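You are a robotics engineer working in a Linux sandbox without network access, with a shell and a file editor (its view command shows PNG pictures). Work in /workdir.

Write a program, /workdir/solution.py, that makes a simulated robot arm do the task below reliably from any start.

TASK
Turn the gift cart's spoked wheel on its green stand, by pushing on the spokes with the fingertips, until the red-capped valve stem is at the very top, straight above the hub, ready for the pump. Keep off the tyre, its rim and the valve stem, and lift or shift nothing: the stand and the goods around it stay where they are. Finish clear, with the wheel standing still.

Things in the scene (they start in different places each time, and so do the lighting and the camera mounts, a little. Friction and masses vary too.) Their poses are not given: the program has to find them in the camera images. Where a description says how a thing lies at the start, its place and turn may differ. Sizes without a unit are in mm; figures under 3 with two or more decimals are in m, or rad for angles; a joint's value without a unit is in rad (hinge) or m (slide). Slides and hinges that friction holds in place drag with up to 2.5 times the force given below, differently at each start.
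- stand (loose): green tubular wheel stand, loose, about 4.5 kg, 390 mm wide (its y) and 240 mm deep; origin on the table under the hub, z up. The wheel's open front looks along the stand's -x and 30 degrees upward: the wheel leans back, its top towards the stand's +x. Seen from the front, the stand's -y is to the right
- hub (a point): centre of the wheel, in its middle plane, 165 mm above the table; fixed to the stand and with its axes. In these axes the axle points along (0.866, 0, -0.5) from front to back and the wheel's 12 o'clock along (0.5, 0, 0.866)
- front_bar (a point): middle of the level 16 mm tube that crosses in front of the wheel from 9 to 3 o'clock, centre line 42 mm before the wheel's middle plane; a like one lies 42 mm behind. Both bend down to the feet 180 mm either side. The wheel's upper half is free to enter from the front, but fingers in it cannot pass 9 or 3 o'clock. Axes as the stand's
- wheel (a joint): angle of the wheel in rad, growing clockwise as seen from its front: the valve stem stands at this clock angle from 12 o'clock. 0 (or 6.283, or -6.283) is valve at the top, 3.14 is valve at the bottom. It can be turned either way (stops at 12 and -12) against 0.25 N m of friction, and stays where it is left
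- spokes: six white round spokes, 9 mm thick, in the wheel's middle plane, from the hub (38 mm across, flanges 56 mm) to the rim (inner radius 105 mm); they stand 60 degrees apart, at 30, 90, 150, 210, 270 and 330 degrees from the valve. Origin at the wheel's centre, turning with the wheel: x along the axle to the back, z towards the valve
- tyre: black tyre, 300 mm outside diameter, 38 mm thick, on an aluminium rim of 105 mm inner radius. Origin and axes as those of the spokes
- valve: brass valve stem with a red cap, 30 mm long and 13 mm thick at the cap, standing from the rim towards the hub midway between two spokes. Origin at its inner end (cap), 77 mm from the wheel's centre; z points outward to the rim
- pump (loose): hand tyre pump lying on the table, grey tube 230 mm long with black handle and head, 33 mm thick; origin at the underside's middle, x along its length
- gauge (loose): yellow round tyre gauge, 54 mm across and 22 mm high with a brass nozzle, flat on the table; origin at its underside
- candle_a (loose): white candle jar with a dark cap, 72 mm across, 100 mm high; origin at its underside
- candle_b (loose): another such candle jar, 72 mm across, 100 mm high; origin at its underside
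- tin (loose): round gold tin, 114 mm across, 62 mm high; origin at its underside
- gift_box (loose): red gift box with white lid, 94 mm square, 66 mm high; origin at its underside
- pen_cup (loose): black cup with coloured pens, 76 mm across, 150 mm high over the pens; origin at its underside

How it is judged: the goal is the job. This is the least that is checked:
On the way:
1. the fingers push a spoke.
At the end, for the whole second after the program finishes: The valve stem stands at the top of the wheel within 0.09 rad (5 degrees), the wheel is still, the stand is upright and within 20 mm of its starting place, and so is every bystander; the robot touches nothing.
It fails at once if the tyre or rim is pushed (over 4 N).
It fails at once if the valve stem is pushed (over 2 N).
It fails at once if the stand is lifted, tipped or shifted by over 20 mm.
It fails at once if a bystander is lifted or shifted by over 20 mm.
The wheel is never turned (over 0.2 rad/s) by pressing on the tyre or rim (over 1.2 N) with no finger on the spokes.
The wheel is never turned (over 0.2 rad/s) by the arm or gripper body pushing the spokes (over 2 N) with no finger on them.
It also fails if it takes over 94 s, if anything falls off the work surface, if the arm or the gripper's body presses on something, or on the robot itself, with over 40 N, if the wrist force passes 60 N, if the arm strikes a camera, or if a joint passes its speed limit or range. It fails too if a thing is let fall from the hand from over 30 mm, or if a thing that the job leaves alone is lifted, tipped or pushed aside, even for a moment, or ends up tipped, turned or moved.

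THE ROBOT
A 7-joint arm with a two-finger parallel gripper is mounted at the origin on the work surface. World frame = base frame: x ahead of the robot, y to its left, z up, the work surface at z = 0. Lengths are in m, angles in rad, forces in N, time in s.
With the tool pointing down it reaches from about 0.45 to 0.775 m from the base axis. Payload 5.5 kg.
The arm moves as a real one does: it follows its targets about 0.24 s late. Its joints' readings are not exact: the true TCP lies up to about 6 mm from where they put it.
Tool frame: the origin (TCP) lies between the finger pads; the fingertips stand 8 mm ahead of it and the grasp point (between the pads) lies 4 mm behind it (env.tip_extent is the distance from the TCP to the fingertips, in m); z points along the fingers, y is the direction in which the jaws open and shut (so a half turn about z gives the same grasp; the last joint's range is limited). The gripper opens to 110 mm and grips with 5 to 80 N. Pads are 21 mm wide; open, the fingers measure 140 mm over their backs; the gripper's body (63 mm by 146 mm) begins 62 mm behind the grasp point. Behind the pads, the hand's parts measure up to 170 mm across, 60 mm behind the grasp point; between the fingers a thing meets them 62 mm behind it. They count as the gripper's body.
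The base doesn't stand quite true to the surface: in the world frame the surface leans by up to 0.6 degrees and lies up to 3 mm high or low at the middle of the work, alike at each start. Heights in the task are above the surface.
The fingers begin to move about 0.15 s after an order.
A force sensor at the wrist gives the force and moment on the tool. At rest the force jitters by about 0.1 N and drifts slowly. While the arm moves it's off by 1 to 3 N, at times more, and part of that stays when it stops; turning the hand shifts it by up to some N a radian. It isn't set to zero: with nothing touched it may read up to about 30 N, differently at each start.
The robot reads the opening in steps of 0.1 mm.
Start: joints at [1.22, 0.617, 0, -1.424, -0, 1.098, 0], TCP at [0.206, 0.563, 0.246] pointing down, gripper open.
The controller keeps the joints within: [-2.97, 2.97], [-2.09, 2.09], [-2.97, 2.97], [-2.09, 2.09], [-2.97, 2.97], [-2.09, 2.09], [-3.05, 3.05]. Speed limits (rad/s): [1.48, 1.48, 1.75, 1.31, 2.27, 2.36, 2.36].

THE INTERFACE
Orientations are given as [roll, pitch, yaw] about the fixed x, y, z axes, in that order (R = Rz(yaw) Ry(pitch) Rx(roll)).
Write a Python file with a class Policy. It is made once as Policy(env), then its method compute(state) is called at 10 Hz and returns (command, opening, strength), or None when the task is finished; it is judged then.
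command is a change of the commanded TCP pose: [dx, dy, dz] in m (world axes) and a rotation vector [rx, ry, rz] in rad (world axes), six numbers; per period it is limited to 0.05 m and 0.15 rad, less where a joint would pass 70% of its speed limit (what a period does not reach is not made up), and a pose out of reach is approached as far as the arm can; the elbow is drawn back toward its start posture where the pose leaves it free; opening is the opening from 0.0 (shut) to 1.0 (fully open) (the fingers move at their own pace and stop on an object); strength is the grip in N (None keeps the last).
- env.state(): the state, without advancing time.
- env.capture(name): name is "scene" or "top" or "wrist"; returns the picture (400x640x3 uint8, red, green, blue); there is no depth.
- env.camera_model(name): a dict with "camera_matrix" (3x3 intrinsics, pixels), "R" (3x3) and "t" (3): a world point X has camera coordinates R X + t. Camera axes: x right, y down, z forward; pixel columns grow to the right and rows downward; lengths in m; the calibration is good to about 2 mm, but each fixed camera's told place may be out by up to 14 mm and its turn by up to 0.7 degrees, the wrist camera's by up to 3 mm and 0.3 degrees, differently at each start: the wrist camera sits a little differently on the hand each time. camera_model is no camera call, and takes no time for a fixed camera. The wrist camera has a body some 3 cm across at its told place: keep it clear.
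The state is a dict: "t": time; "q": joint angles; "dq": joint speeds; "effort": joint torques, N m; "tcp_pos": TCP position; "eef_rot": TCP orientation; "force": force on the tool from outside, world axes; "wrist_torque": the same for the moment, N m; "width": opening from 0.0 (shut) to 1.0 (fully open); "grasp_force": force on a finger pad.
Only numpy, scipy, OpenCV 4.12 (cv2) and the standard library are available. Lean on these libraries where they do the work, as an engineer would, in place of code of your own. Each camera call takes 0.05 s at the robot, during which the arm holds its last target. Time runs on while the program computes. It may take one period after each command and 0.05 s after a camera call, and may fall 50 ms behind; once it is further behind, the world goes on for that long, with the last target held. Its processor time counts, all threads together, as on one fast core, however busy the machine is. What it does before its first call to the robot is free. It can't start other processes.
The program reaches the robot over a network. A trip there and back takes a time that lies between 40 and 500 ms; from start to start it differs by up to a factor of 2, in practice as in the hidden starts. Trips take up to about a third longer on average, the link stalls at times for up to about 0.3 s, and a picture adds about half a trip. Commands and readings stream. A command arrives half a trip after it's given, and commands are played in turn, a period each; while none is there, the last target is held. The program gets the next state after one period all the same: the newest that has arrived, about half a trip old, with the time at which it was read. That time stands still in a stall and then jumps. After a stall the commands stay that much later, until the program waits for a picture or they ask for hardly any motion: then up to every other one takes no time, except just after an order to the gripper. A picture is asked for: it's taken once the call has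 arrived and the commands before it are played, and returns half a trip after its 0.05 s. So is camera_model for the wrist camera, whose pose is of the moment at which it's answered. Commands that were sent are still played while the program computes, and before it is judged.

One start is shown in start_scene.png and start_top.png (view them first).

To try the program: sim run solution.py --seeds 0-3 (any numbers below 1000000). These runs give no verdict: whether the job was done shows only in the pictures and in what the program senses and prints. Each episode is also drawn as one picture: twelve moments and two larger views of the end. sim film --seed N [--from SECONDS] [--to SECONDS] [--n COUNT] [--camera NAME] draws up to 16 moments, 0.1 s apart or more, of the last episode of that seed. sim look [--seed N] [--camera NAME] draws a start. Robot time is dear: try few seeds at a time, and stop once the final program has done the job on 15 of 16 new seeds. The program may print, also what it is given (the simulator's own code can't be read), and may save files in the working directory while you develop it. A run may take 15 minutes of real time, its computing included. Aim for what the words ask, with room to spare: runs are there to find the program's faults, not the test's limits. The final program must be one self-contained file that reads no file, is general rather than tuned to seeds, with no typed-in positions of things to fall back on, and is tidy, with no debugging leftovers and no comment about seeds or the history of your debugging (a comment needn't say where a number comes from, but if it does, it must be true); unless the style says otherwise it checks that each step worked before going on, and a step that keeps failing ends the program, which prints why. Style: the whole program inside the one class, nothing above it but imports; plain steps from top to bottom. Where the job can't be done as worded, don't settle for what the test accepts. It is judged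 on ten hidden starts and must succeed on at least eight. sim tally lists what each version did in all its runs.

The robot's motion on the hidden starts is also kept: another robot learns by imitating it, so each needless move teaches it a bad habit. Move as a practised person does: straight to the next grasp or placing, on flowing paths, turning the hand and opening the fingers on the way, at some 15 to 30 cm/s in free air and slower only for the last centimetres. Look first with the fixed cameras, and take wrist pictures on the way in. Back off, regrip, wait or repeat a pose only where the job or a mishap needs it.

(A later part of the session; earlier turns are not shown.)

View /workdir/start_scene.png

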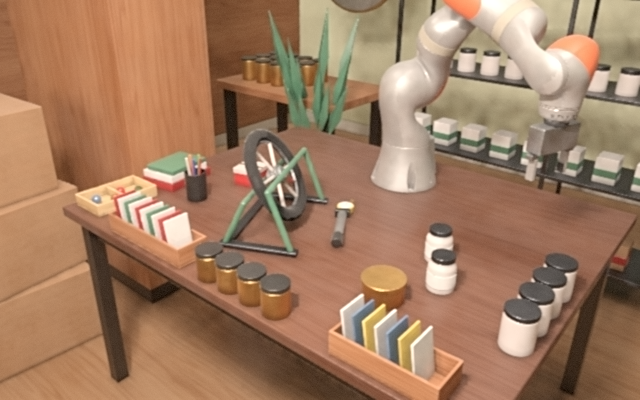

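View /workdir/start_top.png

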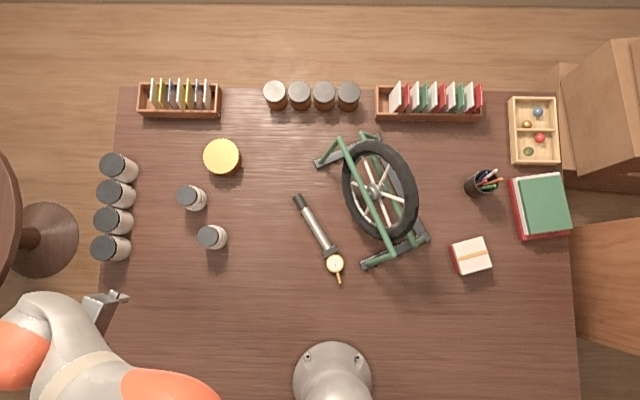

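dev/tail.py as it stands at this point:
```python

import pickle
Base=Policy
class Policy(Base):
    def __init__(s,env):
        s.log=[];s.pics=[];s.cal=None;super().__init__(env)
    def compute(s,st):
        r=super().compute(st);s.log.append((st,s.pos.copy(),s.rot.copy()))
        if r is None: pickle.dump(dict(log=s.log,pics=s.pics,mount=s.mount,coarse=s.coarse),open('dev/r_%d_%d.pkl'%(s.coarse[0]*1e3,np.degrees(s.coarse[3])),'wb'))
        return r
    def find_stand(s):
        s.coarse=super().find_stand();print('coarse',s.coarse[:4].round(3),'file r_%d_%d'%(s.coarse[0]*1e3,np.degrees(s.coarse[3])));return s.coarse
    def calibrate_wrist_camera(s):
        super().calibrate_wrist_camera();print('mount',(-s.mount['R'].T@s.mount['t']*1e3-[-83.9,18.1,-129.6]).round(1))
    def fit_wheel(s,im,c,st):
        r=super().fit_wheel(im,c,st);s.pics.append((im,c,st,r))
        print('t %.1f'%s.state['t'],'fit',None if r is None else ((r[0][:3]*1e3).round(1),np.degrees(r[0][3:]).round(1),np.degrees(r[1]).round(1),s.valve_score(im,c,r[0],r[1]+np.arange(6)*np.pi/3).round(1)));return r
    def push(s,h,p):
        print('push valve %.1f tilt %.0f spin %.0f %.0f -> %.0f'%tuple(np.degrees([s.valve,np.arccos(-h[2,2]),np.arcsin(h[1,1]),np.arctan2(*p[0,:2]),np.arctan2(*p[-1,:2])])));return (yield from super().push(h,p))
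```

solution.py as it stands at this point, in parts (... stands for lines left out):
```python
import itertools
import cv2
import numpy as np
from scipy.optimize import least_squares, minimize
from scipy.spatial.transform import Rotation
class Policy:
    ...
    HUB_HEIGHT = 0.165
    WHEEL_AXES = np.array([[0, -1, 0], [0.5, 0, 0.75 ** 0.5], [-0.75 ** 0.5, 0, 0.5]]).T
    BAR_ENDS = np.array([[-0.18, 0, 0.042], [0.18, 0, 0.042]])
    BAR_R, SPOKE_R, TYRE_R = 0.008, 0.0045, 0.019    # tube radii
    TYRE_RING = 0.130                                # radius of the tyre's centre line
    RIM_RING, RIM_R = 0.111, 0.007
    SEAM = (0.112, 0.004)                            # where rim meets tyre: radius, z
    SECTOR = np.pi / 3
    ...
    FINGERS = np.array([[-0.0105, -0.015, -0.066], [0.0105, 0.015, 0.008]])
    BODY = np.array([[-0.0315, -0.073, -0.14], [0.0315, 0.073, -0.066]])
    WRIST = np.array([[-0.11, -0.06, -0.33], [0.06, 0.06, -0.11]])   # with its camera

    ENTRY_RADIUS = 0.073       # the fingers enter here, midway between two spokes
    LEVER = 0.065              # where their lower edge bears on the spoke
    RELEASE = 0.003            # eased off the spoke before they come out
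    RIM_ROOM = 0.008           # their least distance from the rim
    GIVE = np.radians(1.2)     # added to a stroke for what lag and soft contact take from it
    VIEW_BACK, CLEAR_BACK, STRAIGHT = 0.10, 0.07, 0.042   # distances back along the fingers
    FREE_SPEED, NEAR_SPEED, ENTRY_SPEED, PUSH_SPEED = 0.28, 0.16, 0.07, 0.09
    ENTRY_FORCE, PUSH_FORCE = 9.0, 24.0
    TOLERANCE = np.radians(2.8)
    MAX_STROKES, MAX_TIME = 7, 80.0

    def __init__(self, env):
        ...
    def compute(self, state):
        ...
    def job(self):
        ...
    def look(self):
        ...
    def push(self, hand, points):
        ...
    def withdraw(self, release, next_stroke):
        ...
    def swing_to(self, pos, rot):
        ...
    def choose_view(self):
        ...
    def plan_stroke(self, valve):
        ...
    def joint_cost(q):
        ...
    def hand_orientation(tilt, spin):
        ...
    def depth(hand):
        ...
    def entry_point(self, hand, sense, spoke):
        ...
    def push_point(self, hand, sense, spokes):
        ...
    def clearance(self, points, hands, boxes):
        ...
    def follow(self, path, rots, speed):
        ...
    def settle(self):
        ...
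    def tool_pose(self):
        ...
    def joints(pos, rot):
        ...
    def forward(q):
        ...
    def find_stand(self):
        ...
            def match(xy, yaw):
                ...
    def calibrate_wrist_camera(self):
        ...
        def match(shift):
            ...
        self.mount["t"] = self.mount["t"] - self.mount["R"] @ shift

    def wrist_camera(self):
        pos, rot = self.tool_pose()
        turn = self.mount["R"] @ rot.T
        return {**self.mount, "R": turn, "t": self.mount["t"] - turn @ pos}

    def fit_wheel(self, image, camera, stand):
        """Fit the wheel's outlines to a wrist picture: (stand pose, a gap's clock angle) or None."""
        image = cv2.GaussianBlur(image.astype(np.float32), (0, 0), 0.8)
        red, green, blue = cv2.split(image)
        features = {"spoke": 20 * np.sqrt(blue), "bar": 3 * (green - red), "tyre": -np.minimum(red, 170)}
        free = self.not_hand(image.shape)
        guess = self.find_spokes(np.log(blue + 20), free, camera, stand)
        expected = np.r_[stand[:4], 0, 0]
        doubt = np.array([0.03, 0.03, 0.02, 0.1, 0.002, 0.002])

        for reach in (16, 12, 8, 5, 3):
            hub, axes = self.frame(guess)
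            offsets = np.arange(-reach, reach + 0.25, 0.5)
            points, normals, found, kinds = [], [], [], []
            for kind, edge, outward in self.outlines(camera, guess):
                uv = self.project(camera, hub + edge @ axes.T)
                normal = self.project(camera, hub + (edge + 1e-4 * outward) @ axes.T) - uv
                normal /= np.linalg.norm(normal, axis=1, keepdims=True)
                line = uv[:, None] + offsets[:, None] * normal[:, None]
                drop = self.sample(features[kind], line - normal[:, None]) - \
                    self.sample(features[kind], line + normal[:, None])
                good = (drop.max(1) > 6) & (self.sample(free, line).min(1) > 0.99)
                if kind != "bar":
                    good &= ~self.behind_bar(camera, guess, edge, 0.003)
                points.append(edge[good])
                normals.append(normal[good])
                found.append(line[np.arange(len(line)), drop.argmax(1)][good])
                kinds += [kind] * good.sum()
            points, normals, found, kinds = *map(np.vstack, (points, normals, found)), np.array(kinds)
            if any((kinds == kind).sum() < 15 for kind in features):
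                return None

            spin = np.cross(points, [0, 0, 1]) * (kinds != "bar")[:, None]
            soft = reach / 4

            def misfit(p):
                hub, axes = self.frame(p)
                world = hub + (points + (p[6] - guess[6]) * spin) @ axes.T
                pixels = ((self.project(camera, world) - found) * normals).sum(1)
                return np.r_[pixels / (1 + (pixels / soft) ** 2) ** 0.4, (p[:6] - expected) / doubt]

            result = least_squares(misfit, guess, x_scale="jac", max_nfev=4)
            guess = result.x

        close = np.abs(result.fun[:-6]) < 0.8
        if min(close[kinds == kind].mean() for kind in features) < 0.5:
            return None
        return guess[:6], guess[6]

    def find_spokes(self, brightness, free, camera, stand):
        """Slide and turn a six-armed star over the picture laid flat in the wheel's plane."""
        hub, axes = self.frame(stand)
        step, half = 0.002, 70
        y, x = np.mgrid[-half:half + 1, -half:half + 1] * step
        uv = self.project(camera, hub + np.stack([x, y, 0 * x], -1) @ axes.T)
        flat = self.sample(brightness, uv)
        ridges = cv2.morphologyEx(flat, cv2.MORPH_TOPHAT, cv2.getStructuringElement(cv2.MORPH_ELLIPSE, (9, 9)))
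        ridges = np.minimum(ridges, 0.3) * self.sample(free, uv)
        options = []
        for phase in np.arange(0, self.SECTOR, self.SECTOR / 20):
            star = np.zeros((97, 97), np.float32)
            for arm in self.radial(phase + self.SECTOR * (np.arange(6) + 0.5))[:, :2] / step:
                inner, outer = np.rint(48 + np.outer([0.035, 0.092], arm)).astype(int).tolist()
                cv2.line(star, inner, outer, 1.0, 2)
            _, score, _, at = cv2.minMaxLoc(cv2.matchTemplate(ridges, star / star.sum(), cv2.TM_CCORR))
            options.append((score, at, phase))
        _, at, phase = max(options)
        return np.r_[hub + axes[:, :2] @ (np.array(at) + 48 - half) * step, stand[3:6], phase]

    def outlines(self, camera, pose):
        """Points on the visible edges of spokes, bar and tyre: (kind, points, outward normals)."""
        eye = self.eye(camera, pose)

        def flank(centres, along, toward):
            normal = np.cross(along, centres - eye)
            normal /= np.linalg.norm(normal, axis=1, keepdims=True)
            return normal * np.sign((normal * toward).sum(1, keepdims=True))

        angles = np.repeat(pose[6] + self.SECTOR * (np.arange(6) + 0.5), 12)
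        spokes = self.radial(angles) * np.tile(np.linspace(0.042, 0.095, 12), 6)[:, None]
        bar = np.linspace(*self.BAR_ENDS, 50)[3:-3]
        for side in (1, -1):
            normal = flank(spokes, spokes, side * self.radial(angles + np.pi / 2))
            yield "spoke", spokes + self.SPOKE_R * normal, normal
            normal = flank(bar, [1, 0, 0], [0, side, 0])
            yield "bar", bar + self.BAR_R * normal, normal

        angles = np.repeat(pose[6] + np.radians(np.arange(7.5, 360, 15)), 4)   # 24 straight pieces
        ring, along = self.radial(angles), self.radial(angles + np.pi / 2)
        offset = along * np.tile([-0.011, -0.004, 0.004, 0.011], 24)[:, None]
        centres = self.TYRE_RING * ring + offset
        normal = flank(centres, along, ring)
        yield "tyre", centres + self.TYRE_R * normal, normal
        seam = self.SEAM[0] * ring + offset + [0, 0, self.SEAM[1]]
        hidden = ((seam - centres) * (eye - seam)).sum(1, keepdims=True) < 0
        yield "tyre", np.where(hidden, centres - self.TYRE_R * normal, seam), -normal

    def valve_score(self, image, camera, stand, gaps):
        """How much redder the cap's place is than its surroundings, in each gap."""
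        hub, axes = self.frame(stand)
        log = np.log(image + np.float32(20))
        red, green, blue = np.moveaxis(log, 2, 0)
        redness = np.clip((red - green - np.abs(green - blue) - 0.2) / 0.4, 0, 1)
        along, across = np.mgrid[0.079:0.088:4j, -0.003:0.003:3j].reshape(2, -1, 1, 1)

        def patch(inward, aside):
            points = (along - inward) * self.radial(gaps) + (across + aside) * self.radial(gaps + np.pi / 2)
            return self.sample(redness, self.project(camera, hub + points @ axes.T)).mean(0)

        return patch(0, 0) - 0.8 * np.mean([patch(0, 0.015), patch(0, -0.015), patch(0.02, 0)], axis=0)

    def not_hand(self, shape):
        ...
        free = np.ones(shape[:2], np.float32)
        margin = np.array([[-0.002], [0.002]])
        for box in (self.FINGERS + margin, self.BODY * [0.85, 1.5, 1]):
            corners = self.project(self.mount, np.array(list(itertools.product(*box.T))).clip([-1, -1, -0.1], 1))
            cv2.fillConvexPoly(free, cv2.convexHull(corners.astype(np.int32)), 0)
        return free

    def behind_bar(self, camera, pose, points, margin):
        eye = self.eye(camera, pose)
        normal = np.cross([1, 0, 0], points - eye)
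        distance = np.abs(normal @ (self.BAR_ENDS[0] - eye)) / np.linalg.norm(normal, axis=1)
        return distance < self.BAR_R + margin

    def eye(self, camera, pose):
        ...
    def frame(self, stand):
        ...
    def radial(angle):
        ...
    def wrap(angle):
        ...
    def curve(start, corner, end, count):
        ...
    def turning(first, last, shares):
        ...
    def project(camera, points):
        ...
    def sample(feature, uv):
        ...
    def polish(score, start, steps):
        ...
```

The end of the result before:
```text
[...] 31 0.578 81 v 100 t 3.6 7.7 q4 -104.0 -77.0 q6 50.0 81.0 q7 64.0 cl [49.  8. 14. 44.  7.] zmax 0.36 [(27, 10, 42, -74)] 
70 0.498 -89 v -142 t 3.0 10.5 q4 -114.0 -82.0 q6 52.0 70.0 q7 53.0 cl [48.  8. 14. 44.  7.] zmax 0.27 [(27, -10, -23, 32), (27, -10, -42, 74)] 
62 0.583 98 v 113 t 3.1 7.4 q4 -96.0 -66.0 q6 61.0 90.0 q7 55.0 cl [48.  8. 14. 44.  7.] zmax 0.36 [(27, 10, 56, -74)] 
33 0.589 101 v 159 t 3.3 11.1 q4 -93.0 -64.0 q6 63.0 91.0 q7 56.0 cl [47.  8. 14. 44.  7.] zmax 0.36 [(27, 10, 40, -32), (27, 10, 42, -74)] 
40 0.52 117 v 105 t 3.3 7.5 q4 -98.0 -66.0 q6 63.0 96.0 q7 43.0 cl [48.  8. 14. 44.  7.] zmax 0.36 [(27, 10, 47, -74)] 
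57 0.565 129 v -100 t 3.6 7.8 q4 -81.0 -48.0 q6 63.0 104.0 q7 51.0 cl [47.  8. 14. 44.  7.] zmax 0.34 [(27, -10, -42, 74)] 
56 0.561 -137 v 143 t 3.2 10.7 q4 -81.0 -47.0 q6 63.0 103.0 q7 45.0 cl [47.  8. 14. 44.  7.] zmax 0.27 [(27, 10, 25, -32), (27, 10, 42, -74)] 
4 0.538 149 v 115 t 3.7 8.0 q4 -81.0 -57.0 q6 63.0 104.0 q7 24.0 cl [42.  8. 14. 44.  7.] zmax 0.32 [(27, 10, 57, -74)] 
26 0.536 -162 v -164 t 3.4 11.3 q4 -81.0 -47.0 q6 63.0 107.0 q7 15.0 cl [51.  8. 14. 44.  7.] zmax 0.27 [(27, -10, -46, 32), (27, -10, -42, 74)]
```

```bash
cd /workdir; python3 - <<'E'
s=open('dev/tail.py').read()
s=s.replace("        print('t %.1f'%s.state['t'],'fit',None if r is None else ((r[0][:3]*1e3).round(1),np.degrees(r[0][3:]).round(1),np.degrees(r[1]).round(1),s.valve_score(im,c,r[0],r[1]+np.arange(6)*np.pi/3).round(1)));return r",
"""        p,R=s.tool_pose();np.set_printoptions(suppress=True,linewidth=200)
        print('t %.1f'%s.state['t'],'fit',*(['NONE'] if r is None else ((r[0][:3]*1e3).round(1),np.degrees(r[0][3:]).round(1),np.degrees(r[1]).round(1),s.valve_score(im,c,r[0],r[1]+np.arange(6)*np.pi/3).round(1))),'lost %.1f mm %.1f deg'%(1e3*np.linalg.norm(p-s.pos),np.degrees(Rotation.from_matrix(R@s.rot.T).magnitude())));return r""")
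s=s.replace("        if r is None: pickle","""        if r is None:
            Q=np.degrees([l[0]['q'] for l in s.log]);print('q4min %.0f q6 %.0f..%.0f |q7| %.0f |q3| %.0f'%(Q[:,3].min(),Q[:,5].min(),Q[:,5].max(),abs(Q[:,6]).max(),abs(Q[:,2]).max()))
        if r is None: pickle""")
open('dev/tail.py','w').write(s)
E
cat solution.py dev/tail.py > dev/try.py; sim run dev/try.py --seeds 2,29,72,24 || echo no
```

```text
seed 2: ran (14.17 s, 0.44 s of it while the program computed)
  peaks (forces smoothed over 0.04 s; joint_speed as a share of its limit): {'wrist_N': 7.92, 'joint_speed': 0.39}
  printed:
    coarse [ 0.602  0.005  0.165 -1.558] file r_602_-89
    mount [-2.2  0.8 -0.1]
    t 4.0 fit [593.8   0.8 165.8] [-90.    0.1   0.1] 15.2 [-0.2 -0.3  0.   0.9  0.   0. ] lost 0.3 mm 0.0 deg
    push valve -164.8 tilt 27 spin -10 -47 -> 32
    t 8.6 fit [594.1   1.  165.1] [-89.9   0.    0.1] 18.4 [-0.3  0.   0.   0.   0.   0. ] lost 0.3 mm 0.0 deg
    push valve -101.6 tilt 27 spin -10 -44 -> 75
    t 12.9 fit [594.2   2.1 166.3] [-90.    0.    0.1] 58.1 [-0.   0.   0.   0.  -0.1  0.7] lost 0.3 mm 0.0 deg
    Done: the valve is -1.9 deg from the top.
    q4min -98 q6 51..73 |q7| 65 |q3| 20
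seed 29: ran (14.27 s, 0.38 s of it while the program computed)
  peaks (forces smoothed over 0.04 s; joint_speed as a share of its limit): {'wrist_N': 11.81, 'joint_speed': 0.47}
  printed:
    coarse [ 0.575 -0.086  0.165 -0.159] file r_575_-9
    mount [-1.1  0.7  1.7]
    t 4.4 fit [580.1 -91.6 165.9] [-9.  -0.1 -0. ] 0.8 [-0.  0.  1.  0.  0.  0.] lost 0.2 mm 0.0 deg
    push valve 120.8 tilt 30 spin 20 65 -> -74
    t 9.8 fit [579.9 -90.5 166.1] [-8.9 -0.1 -0. ] 2.9 [0.9 0.  0.  0.  0.  0. ] lost 0.1 mm 0.0 deg
    push valve 2.9 tilt 30 spin 10 -60 -> -75
    t 12.9 fit [579.9 -90.6 166.1] [-9.  -0.1 -0.1] 1.9 [1. 0. 0. 0. 0. 0.] lost 0.1 mm 0.0 deg
    Done: the valve is 1.9 deg from the top.
    q4min -115 q6 11..63 |q7| 168 |q3| 20
seed 72: ran (17.92 s, 0.68 s of it while the program computed)
  peaks (forces smoothed over 0.04 s; joint_speed as a share of its limit): {'wrist_N': 6.94, 'joint_speed': 0.34}
  printed:
    coarse [ 0.496 -0.002  0.165  1.045] file r_495_59
    mount [1.8 0.8 2.3]
    t 4.6 fit NONE lost 0.1 mm 0.0 deg
    t 5.6 fit NONE lost 0.2 mm 0.0 deg
    t 6.7 fit [487.7   0.8 164.5] [60.7  0.  -0.1] 34.1 [0.  0.  0.  0.9 0.  0. ] lost 0.2 mm 0.0 deg
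    push valve -145.9 tilt 30 spin -10 -28 -> 36
    t 11.2 fit [488.3   0.6 165.1] [60.6  0.  -0.1] 22.4 [0.  0.  0.  0.  0.2 0. ] lost 0.1 mm 0.0 deg
    push valve -97.6 tilt 30 spin -10 -41 -> 75
    t 15.6 fit NONE lost 0.2 mm 0.0 deg
    t 16.6 fit [487.2   0.7 164.4] [60.7 -0.1 -0.1] 57.4 [0. 0. 0. 0. 0. 1.] lost 0.3 mm 0.0 deg
    Done: the valve is -2.6 deg from the top.
    q4min -116 q6 44..76 |q7| 91 |q3| 25
seed 24: ran (15.27 s, 0.52 s of it while the program computed)
  peaks (forces smoothed over 0.04 s; joint_speed as a share of its limit): {'wrist_N': 7.61, 'joint_speed': 0.36}
  printed:
    coarse [ 0.542 -0.042  0.165  2.731] file r_542_156
    mount [ 2.3 -1.7 -1.4]
    t 4.7 fit [558.1 -60.1 164.7] [156.5   0.2  -0.1] 9.9 [ 0.  0. -0.  1. -0.  0.] lost 0.2 mm 0.0 deg
    push valve -170.1 tilt 27 spin -10 -53 -> 32
    t 9.5 fit [558.5 -60.  165.4] [156.6   0.2  -0. ] 19.0 [0. 0. 0. 0. 0. 0.] lost 0.1 mm 0.0 deg
    push valve -101.0 tilt 27 spin -10 -43 -> 75
    t 13.9 fit [557.9 -60.1 164.9] [156.6   0.1  -0. ] 58.5 [0.  0.  0.  0.  0.  0.9] lost 0.1 mm 0.0 deg
    Done: the valve is -1.5 deg from the top.
    q4min -82 q6 63..109 |q7| 28 |q3| 10
seed 2 drawn, picture: /workdir/pics/film_9_2.png
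seed 24 drawn, picture: /workdir/pics/film_9_24.png
seed 29 drawn, picture: /workdir/pics/film_9_29.png
seed 72 drawn, picture: /workdir/pics/film_9_72.png
4 run
```

```bash
cd /workdir; cat > dev/t2.py <<'E'
import sys;sys.path[:0]=['.','dev']
import numpy as np,cv2,pickle,glob
src=open('solution.py').read().replace("        if min(close[","        self.q_=[(round(float(close[kinds == kind].mean()),2),int((kinds==kind).sum())) for kind in features];self.d_=(guess,found,close)\n        if min(close[")
exec(src)
np.set_printoptions(suppress=True,precision=1,linewidth=200)
P=Policy(None);Z=[]
for f in (sorted(glob.glob('dev/r_*.pkl')) if len(sys.argv)<2 else [f'dev/{a}.pkl' for a in sys.argv[1:]]):
    d=pickle.load(open(f,'rb'));P.mount=d['mount']
    for im,c,st,r0 in d['pics']:
        r=P.fit_wheel(im,c,st);g,fo,cl=P.d_;print(f,r is not None,P.q_,g[:3]*1e3,np.degrees(g[3:]))
        z=cv2.resize(im[...,::-1],None,fx=1.5,fy=1.5)
        for u,k in zip(fo,cl): cv2.circle(z,tuple((u*1.5).astype(int).tolist()),2,(255,255,0) if k else (0,0,255),-1)
        Z.append(z)
Z=(Z+[0*Z[0]]*6)[:6];cv2.imwrite('dev/o.png',np.vstack([np.hstack(Z[k:k+2]) for k in (0,2,4)]))
E
python3 dev/t2.py; python3 dev/t2.py r_495_59 >/dev/null
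```

View /workdir/dev/o.png

```text
dev/r_495_59.pkl False [(0.35, 57), (0.8, 88), (0.42, 33)] [462.2  29.6 152.6] [60.8  0.   0.  60. ]
dev/r_495_59.pkl False [(0.35, 57), (0.8, 88), (0.42, 33)] [462.2  29.6 152.6] [60.8  0.   0.  60. ]
dev/r_495_59.pkl True [(0.67, 108), (0.85, 88), (0.92, 149)] [487.7   0.8 164.5] [60.7  0.  -0.1 34.1]
dev/r_495_59.pkl True [(0.59, 85), (0.92, 83), (0.85, 124)] [488.3   0.6 165.1] [60.6  0.  -0.1 22.4]
dev/r_495_59.pkl False [(0.78, 82), (0.49, 75), (0.73, 113)] [487.2   0.6 164.4] [60.8 -0.  -0.1 57.5]
dev/r_495_59.pkl True [(0.71, 115), (0.99, 82), (0.78, 130)] [487.2   0.7 164.4] [60.7 -0.1 -0.1 57.4]
dev/r_542_156.pkl True [(0.87, 92), (0.95, 88), (0.9, 129)] [558.1 -60.1 164.7] [156.5   0.2  -0.1   9.9]
dev/r_542_156.pkl True [(0.84, 115), (0.94, 83), (0.89, 115)] [558.5 -60.  165.4] [156.6   0.2  -0.   19. ]
dev/r_542_156.pkl True [(0.8, 86), (0.95, 75), (0.77, 114)] [557.9 -60.1 164.9] [156.6   0.1  -0.   58.5]
dev/r_575_-9.pkl True [(0.99, 106), (0.93, 88), (0.96, 150)] [580.1 -91.6 165.9] [-9.  -0.1 -0.   0.8]
dev/r_575_-9.pkl True [(0.88, 112), (0.93, 88), (0.91, 121)] [579.9 -90.5 166.1] [-8.9 -0.1 -0.   2.9]
dev/r_575_-9.pkl True [(0.9, 107), (0.85, 87), (0.93, 121)] [579.9 -90.6 166.1] [-9.  -0.1 -0.1  1.9]
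dev/r_602_-89.pkl True [(0.7, 101), (0.82, 88), (0.99, 132)] [593.8   0.8 165.8] [-90.    0.1   0.1  15.2]
dev/r_602_-89.pkl True [(0.75, 117), (0.98, 83), (0.99, 127)] [594.1   1.  165.1] [-89.9   0.    0.1  18.4]
dev/r_602_-89.pkl True [(0.93, 80), (0.99, 71), (1.0, 114)] [594.2   2.1 166.3] [-90.    0.    0.1  58.1]
dev/r_628_-9.pkl True [(0.8, 82), (0.98, 88), (0.82, 129)] [631.4 -78.3 165.8] [-9.5 -0.1 -0.1 55.2]
dev/r_628_-9.pkl True [(0.75, 103), (0.95, 81), (0.8, 115)] [631.1 -77.5 165.9] [-9.5 -0.1 -0.   2.6]
```

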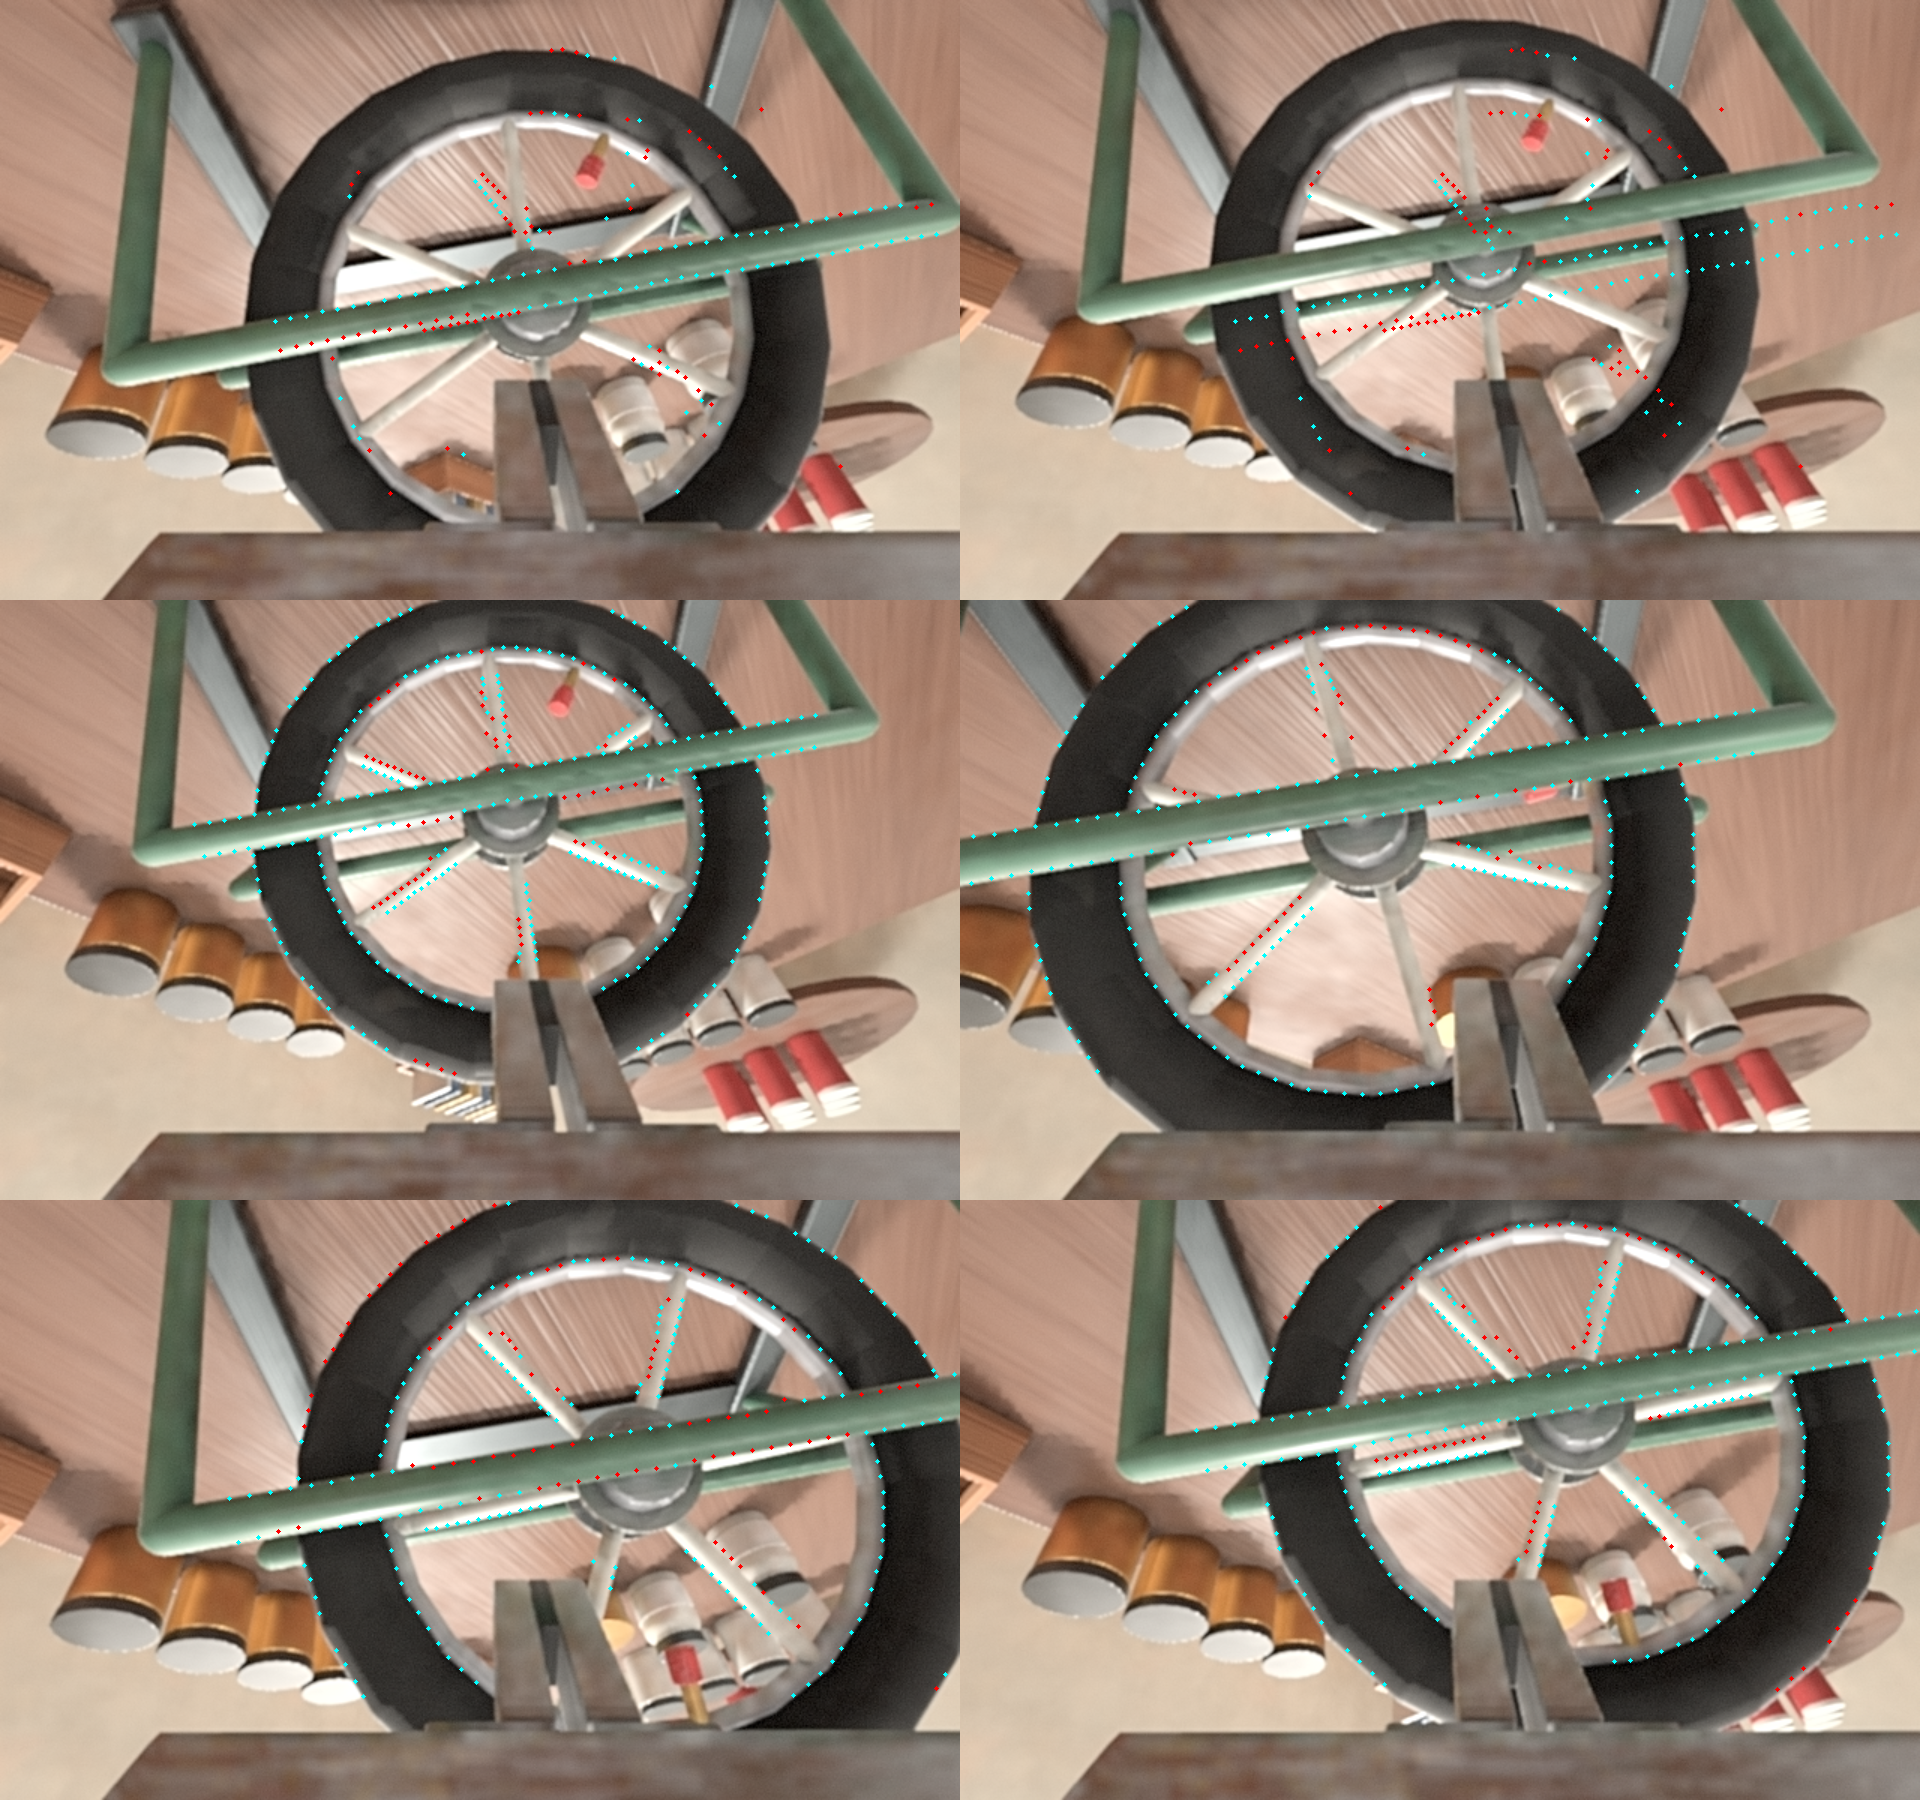

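```bash
cd /workdir; python3 - <<'E'
s=open('solution.py').read()
def rep(a,b):
    global s
    assert s.count(a)==1,a
    s=s.replace(a,b)
def between(a,b,new):
    global s
    i=s.index(a);j=s.index(b,i);s=s[:i]+new+s[j:]
rep("GIVE = np.radians(1.2)","GIVE = np.radians(3.2)")
between("    def fit_wheel","    def valve_score",'''    def fit_wheel(self, image, camera, stand):
        """Fit the wheel's outlines to a wrist picture: (stand pose, a gap's clock angle) or None."""
        red, green, blue = cv2.split(cv2.GaussianBlur(image.astype(np.float32), (0, 0), 0.8))
        features = {"tyre": -np.minimum(red, 170), "bar": 3 * (green - red),
                    "spoke": 20 * np.sqrt(blue) + 1.5 * np.minimum(green - red, 0)}
        free = self.not_hand(image.shape)

        def edges(pose, kind, reach):
            """Visible outline points, their normals in the picture, and the best edge near each."""
            hub, axes = self.frame(pose)
            points, outward = self.outline(kind, camera, pose)
            uv = self.project(camera, hub + points @ axes.T)
            normals = self.project(camera, hub + (points + 1e-4 * outward) @ axes.T) - uv
            normals /= np.linalg.norm(normals, axis=1, keepdims=True)
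            lines = uv[:, None] + np.arange(-reach, reach + 0.25, 0.5)[:, None] * normals[:, None]
            drop = self.sample(features[kind], lines - normals[:, None]) - \\
                self.sample(features[kind], lines + normals[:, None])
            seen = self.sample(free, lines).min(1) > 0.99
            if kind != "bar":
                seen &= ~self.behind_bar(camera, pose, points)
            found = lines[np.arange(len(lines)), drop.argmax(1)]
            return points[seen], normals[seen], found[seen], drop.max(1)[seen]

        def refine(pose, kinds, reach):
            parts = [edges(pose, kind, reach) for kind in kinds]
            points, normals, found, drop = map(np.concatenate, zip(*parts))
            kind_of = np.repeat(kinds, [len(part[0]) for part in parts])
            spin = np.cross(points, [0, 0, 1]) * (kind_of == "spoke")[:, None]

            def pixels_off(p):
                hub, axes = self.frame(p)
                world = hub + (points + (p[6] - pose[6]) * spin) @ axes.T
                return ((self.project(camera, world) - found) * normals).sum(1)

            def misfit(p):
                off = pixels_off(p)[drop > 6]
                prior = (p - [*stand[:4], 0, 0, pose[6]]) / [0.03, 0.03, 0.02, 0.1, 0.002, 0.002, 0.1]
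                return np.r_[off / (1 + (4 * off / reach) ** 2) ** 0.4, prior]

            better = least_squares(misfit, pose, x_scale="jac", max_nfev=4).x
            close = (np.abs(pixels_off(better)) < 1.5) & (drop > 6)
            return better, [close[kind_of == k].sum() / max(30, (kind_of == k).sum()) for k in kinds]

        pose = np.r_[self.find_tyre(red, free, camera, stand), stand[3:], 0]
        for reach in (20, 12, 6):
            pose, _ = refine(pose, ["tyre", "bar"], reach)
        phases = np.linspace(0, self.SECTOR, 40, endpoint=False)
        drops = [edges(np.r_[pose[:6], phase], "spoke", 1)[3].clip(-25, 25) for phase in phases]
        pose[6] = phases[np.argmax([drop.sum() / max(30, len(drop)) for drop in drops])]
        for reach in (4, 3):
            pose, shares = refine(pose, ["tyre", "bar", "spoke"], reach)
        return (pose[:6], pose[6]) if np.all(np.array(shares) > [0.5, 0.3, 0.35]) else None

    def find_tyre(self, red, free, camera, stand):
        """The hub's rough place: slide a dark ring over the picture laid flat in the wheel's plane."""
        hub, axes = self.frame(stand)
        step, half, size = 0.004, 58, 44
        y, x = np.mgrid[-half:half + 1, -half:half + 1] * step
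        uv = self.project(camera, hub + np.stack([x, y, 0 * x], -1) @ axes.T)
        seen, flat = self.sample(free, uv), self.sample(np.log(red.clip(30, 170)), uv)
        flat = (flat - np.average(flat, weights=seen + 1e-6)) * seen
        off_ring = np.abs(np.hypot(*np.mgrid[-size:size + 1, -size:size + 1]) * step - self.TYRE_RING)
        ring = np.select([off_ring < self.TYRE_R, off_ring < 2 * self.TYRE_R], [-1, 1]).astype(np.float32)
        at = cv2.minMaxLoc(cv2.matchTemplate(flat.astype(np.float32), ring, cv2.TM_CCORR))[3]
        return hub + axes[:, :2] @ (np.array(at) + size - half) * step

    def outline(self, kind, camera, pose):
        """Points on the edges of the spokes, the bar or the tyre, and their outward normals."""
        eye = self.eye(camera, pose)

        def flanks(centres, along, radius):
            normal = np.cross(along, centres - eye)
            normal /= np.linalg.norm(normal, axis=1, keepdims=True)
            return np.vstack([centres + radius * normal, centres - radius * normal]), np.vstack([normal, -normal])

        if kind == "bar":
            return flanks(np.linspace(*self.BAR_ENDS, 50)[3:-3], [1, 0, 0], self.BAR_R)
        if kind == "spoke":
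            along = self.radial(np.repeat(pose[6] + self.SECTOR * (np.arange(6) + 0.5), 12))
            return flanks(along * np.tile(np.linspace(0.042, 0.095, 12), 6)[:, None], along, self.SPOKE_R)

        # The tyre has 24 straight pieces. Its inner edge is the seam, where that is in view.
        angles = np.repeat(pose[6] + np.radians(np.arange(7.5, 360, 15)), 4)
        ring, along = self.radial(angles), self.radial(angles + np.pi / 2)
        offset = along * np.tile([-0.011, -0.004, 0.004, 0.011], 24)[:, None]
        centres = self.TYRE_RING * ring + offset
        points, normals = flanks(centres, along, self.TYRE_R)
        seam = self.SEAM[0] * ring + offset + [0, 0, self.SEAM[1]]
        in_view = ((seam - centres) * (eye - seam)).sum(1) > 0
        points[len(seam):][in_view] = seam[in_view]
        return points, normals

''')
rep("def behind_bar(self, camera, pose, points, margin):","def behind_bar(self, camera, pose, points):");rep("self.BAR_R + margin","self.BAR_R + 0.003")
open('solution.py','w').write(s)
E
cat > dev/t2.py <<'E'
import sys;sys.path[:0]=['.','dev']
import numpy as np,cv2,pickle,glob,time
src=open('solution.py').read().replace("        return (pose[:6], pose[6]) if","        self.q_=np.array(shares)*100;self.d_=pose\n        return (pose[:6], pose[6]) if")
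exec(src)
np.set_printoptions(suppress=True,precision=1,linewidth=200)
P=Policy(None);Z=[];rng=np.random.default_rng(0)
for f in (sorted(glob.glob('dev/r_*.pkl')) if len(sys.argv)<2 else [f'dev/{a}.pkl' for a in sys.argv[1:]]):
    d=pickle.load(open(f,'rb'));P.mount=d['mount']
    for im,c,st,r0 in d['pics']:
        t=time.time();r=P.fit_wheel(im,c,st);t=time.time()-t;g=P.d_;q=P.q_;err=[]
        for k in range(6):
            r2=P.fit_wheel(im,c,np.r_[g[:2]+rng.uniform(-.028,.028,2),.165,g[3]+rng.uniform(-.07,.07),0,0])
            err.append(-1 if r2 is None else np.linalg.norm(r2[0][:3]-g[:3])*1e3+abs(np.degrees((r2[1]-g[6]+.52)%(np.pi/3)-.52)))
        print(f,r is not None,q,g[:3]*1e3,np.degrees(g[3:]),round(t,2),np.array(err))
E
OMP_NUM_THREADS=1 python3 dev/t2.py
```

```text
dev/r_495_59.pkl True [91.7 70.5 56.1] [487.7   1.  164.3] [61.   0.1 -0.1 34.3] 0.08 [ 0.1  0.1  0.1 -1.   0.2  0.1]
dev/r_495_59.pkl True [89.9 86.4 66.4] [487.6   0.8 164.7] [60.8  0.1 -0.1 34.1] 0.07 [0.1 0.  0.1 0.1 0.1 0.1]
dev/r_495_59.pkl True [85.2 85.2 68.7] [487.7   0.8 164.6] [60.7  0.  -0.1 34.1] 0.07 [0.1 0.1 0.  0.1 0.1 0.1]
dev/r_495_59.pkl True [81.5 90.4 50.4] [488.3   0.5 165.1] [60.6  0.  -0.1 22.4] 0.07 [0.  0.1 0.  0.1 0.1 0.1]
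dev/r_495_59.pkl True [73.  50.7 83. ] [487.2   0.5 164.5] [60.7 -0.  -0.1 57.5] 0.07 [0.1 0.  0.1 0.1 0.  0. ]
dev/r_495_59.pkl True [76.3 85.4 73.6] [487.2   0.6 164.5] [60.6 -0.  -0.2 57.4] 0.07 [ 0.1 -1.   0.1  0.1 -1.   0.1]
dev/r_542_156.pkl False [11.1 44.3 22.9] [551.2 -53.1 127.6] [156.9  -0.    0.   10.3] 0.07 [-1.  -1.  38.7 -1.  38.  38.6]
dev/r_542_156.pkl True [84.3 92.7 87.2] [558.5 -60.1 165.4] [156.5   0.2  -0.1  19. ] 0.07 [-1.   0.   0.1  0.  -1.   0. ]
dev/r_542_156.pkl True [76.1 86.8 85.1] [558.  -60.2 164.9] [156.5   0.1  -0.1  58.4] 0.07 [ 0.3  0.  -1.   0.1 -1.   0.2]
dev/r_575_-9.pkl True [93.3 93.2 97.2] [580.  -91.6 165.9] [-9.  -0.1 -0.   0.8] 0.11 [0.  0.  0.  0.3 0.1 0.1]
dev/r_575_-9.pkl True [90.1 81.8 90.2] [579.9 -90.5 166.1] [-8.9 -0.1 -0.   2.9] 0.07 [0.  0.1 0.  0.  0.  0.1]
dev/r_575_-9.pkl True [90.9 82.6 89.9] [579.9 -90.6 166.1] [-9.  -0.1 -0.   1.9] 0.08 [-1.   0.1  0.   0.1  0.1 -1. ]
dev/r_602_-89.pkl True [96.9 80.7 82.9] [593.9   0.7 165.7] [-90.    0.1   0.1  15. ] 0.07 [0.1 0.1 0.1 0.1 0.1 0.1]
dev/r_602_-89.pkl True [99.2 98.8 72.9] [594.1   1.  165. ] [-89.9   0.    0.1  18.4] 0.08 [ 0.1  0.  -1.   0.1  0.1  0. ]
dev/r_602_-89.pkl True [98.2 86.7 88.8] [594.2   2.1 166.4] [-90.    0.    0.1  58. ] 0.07 [0.1 0.1 0.1 0.1 0.  0.1]
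dev/r_628_-9.pkl True [80.8 95.5 78. ] [631.4 -78.3 165.7] [-9.5 -0.1 -0.1 55.2] 0.07 [ 0.1  0.  -1.  -1.   0.   0. ]
dev/r_628_-9.pkl True [80.  84.1 74.1] [631.  -77.6 166. ] [-9.5 -0.1 -0.   2.5] 0.08 [ 0.  0.  0. -1.  5.  0.]
```

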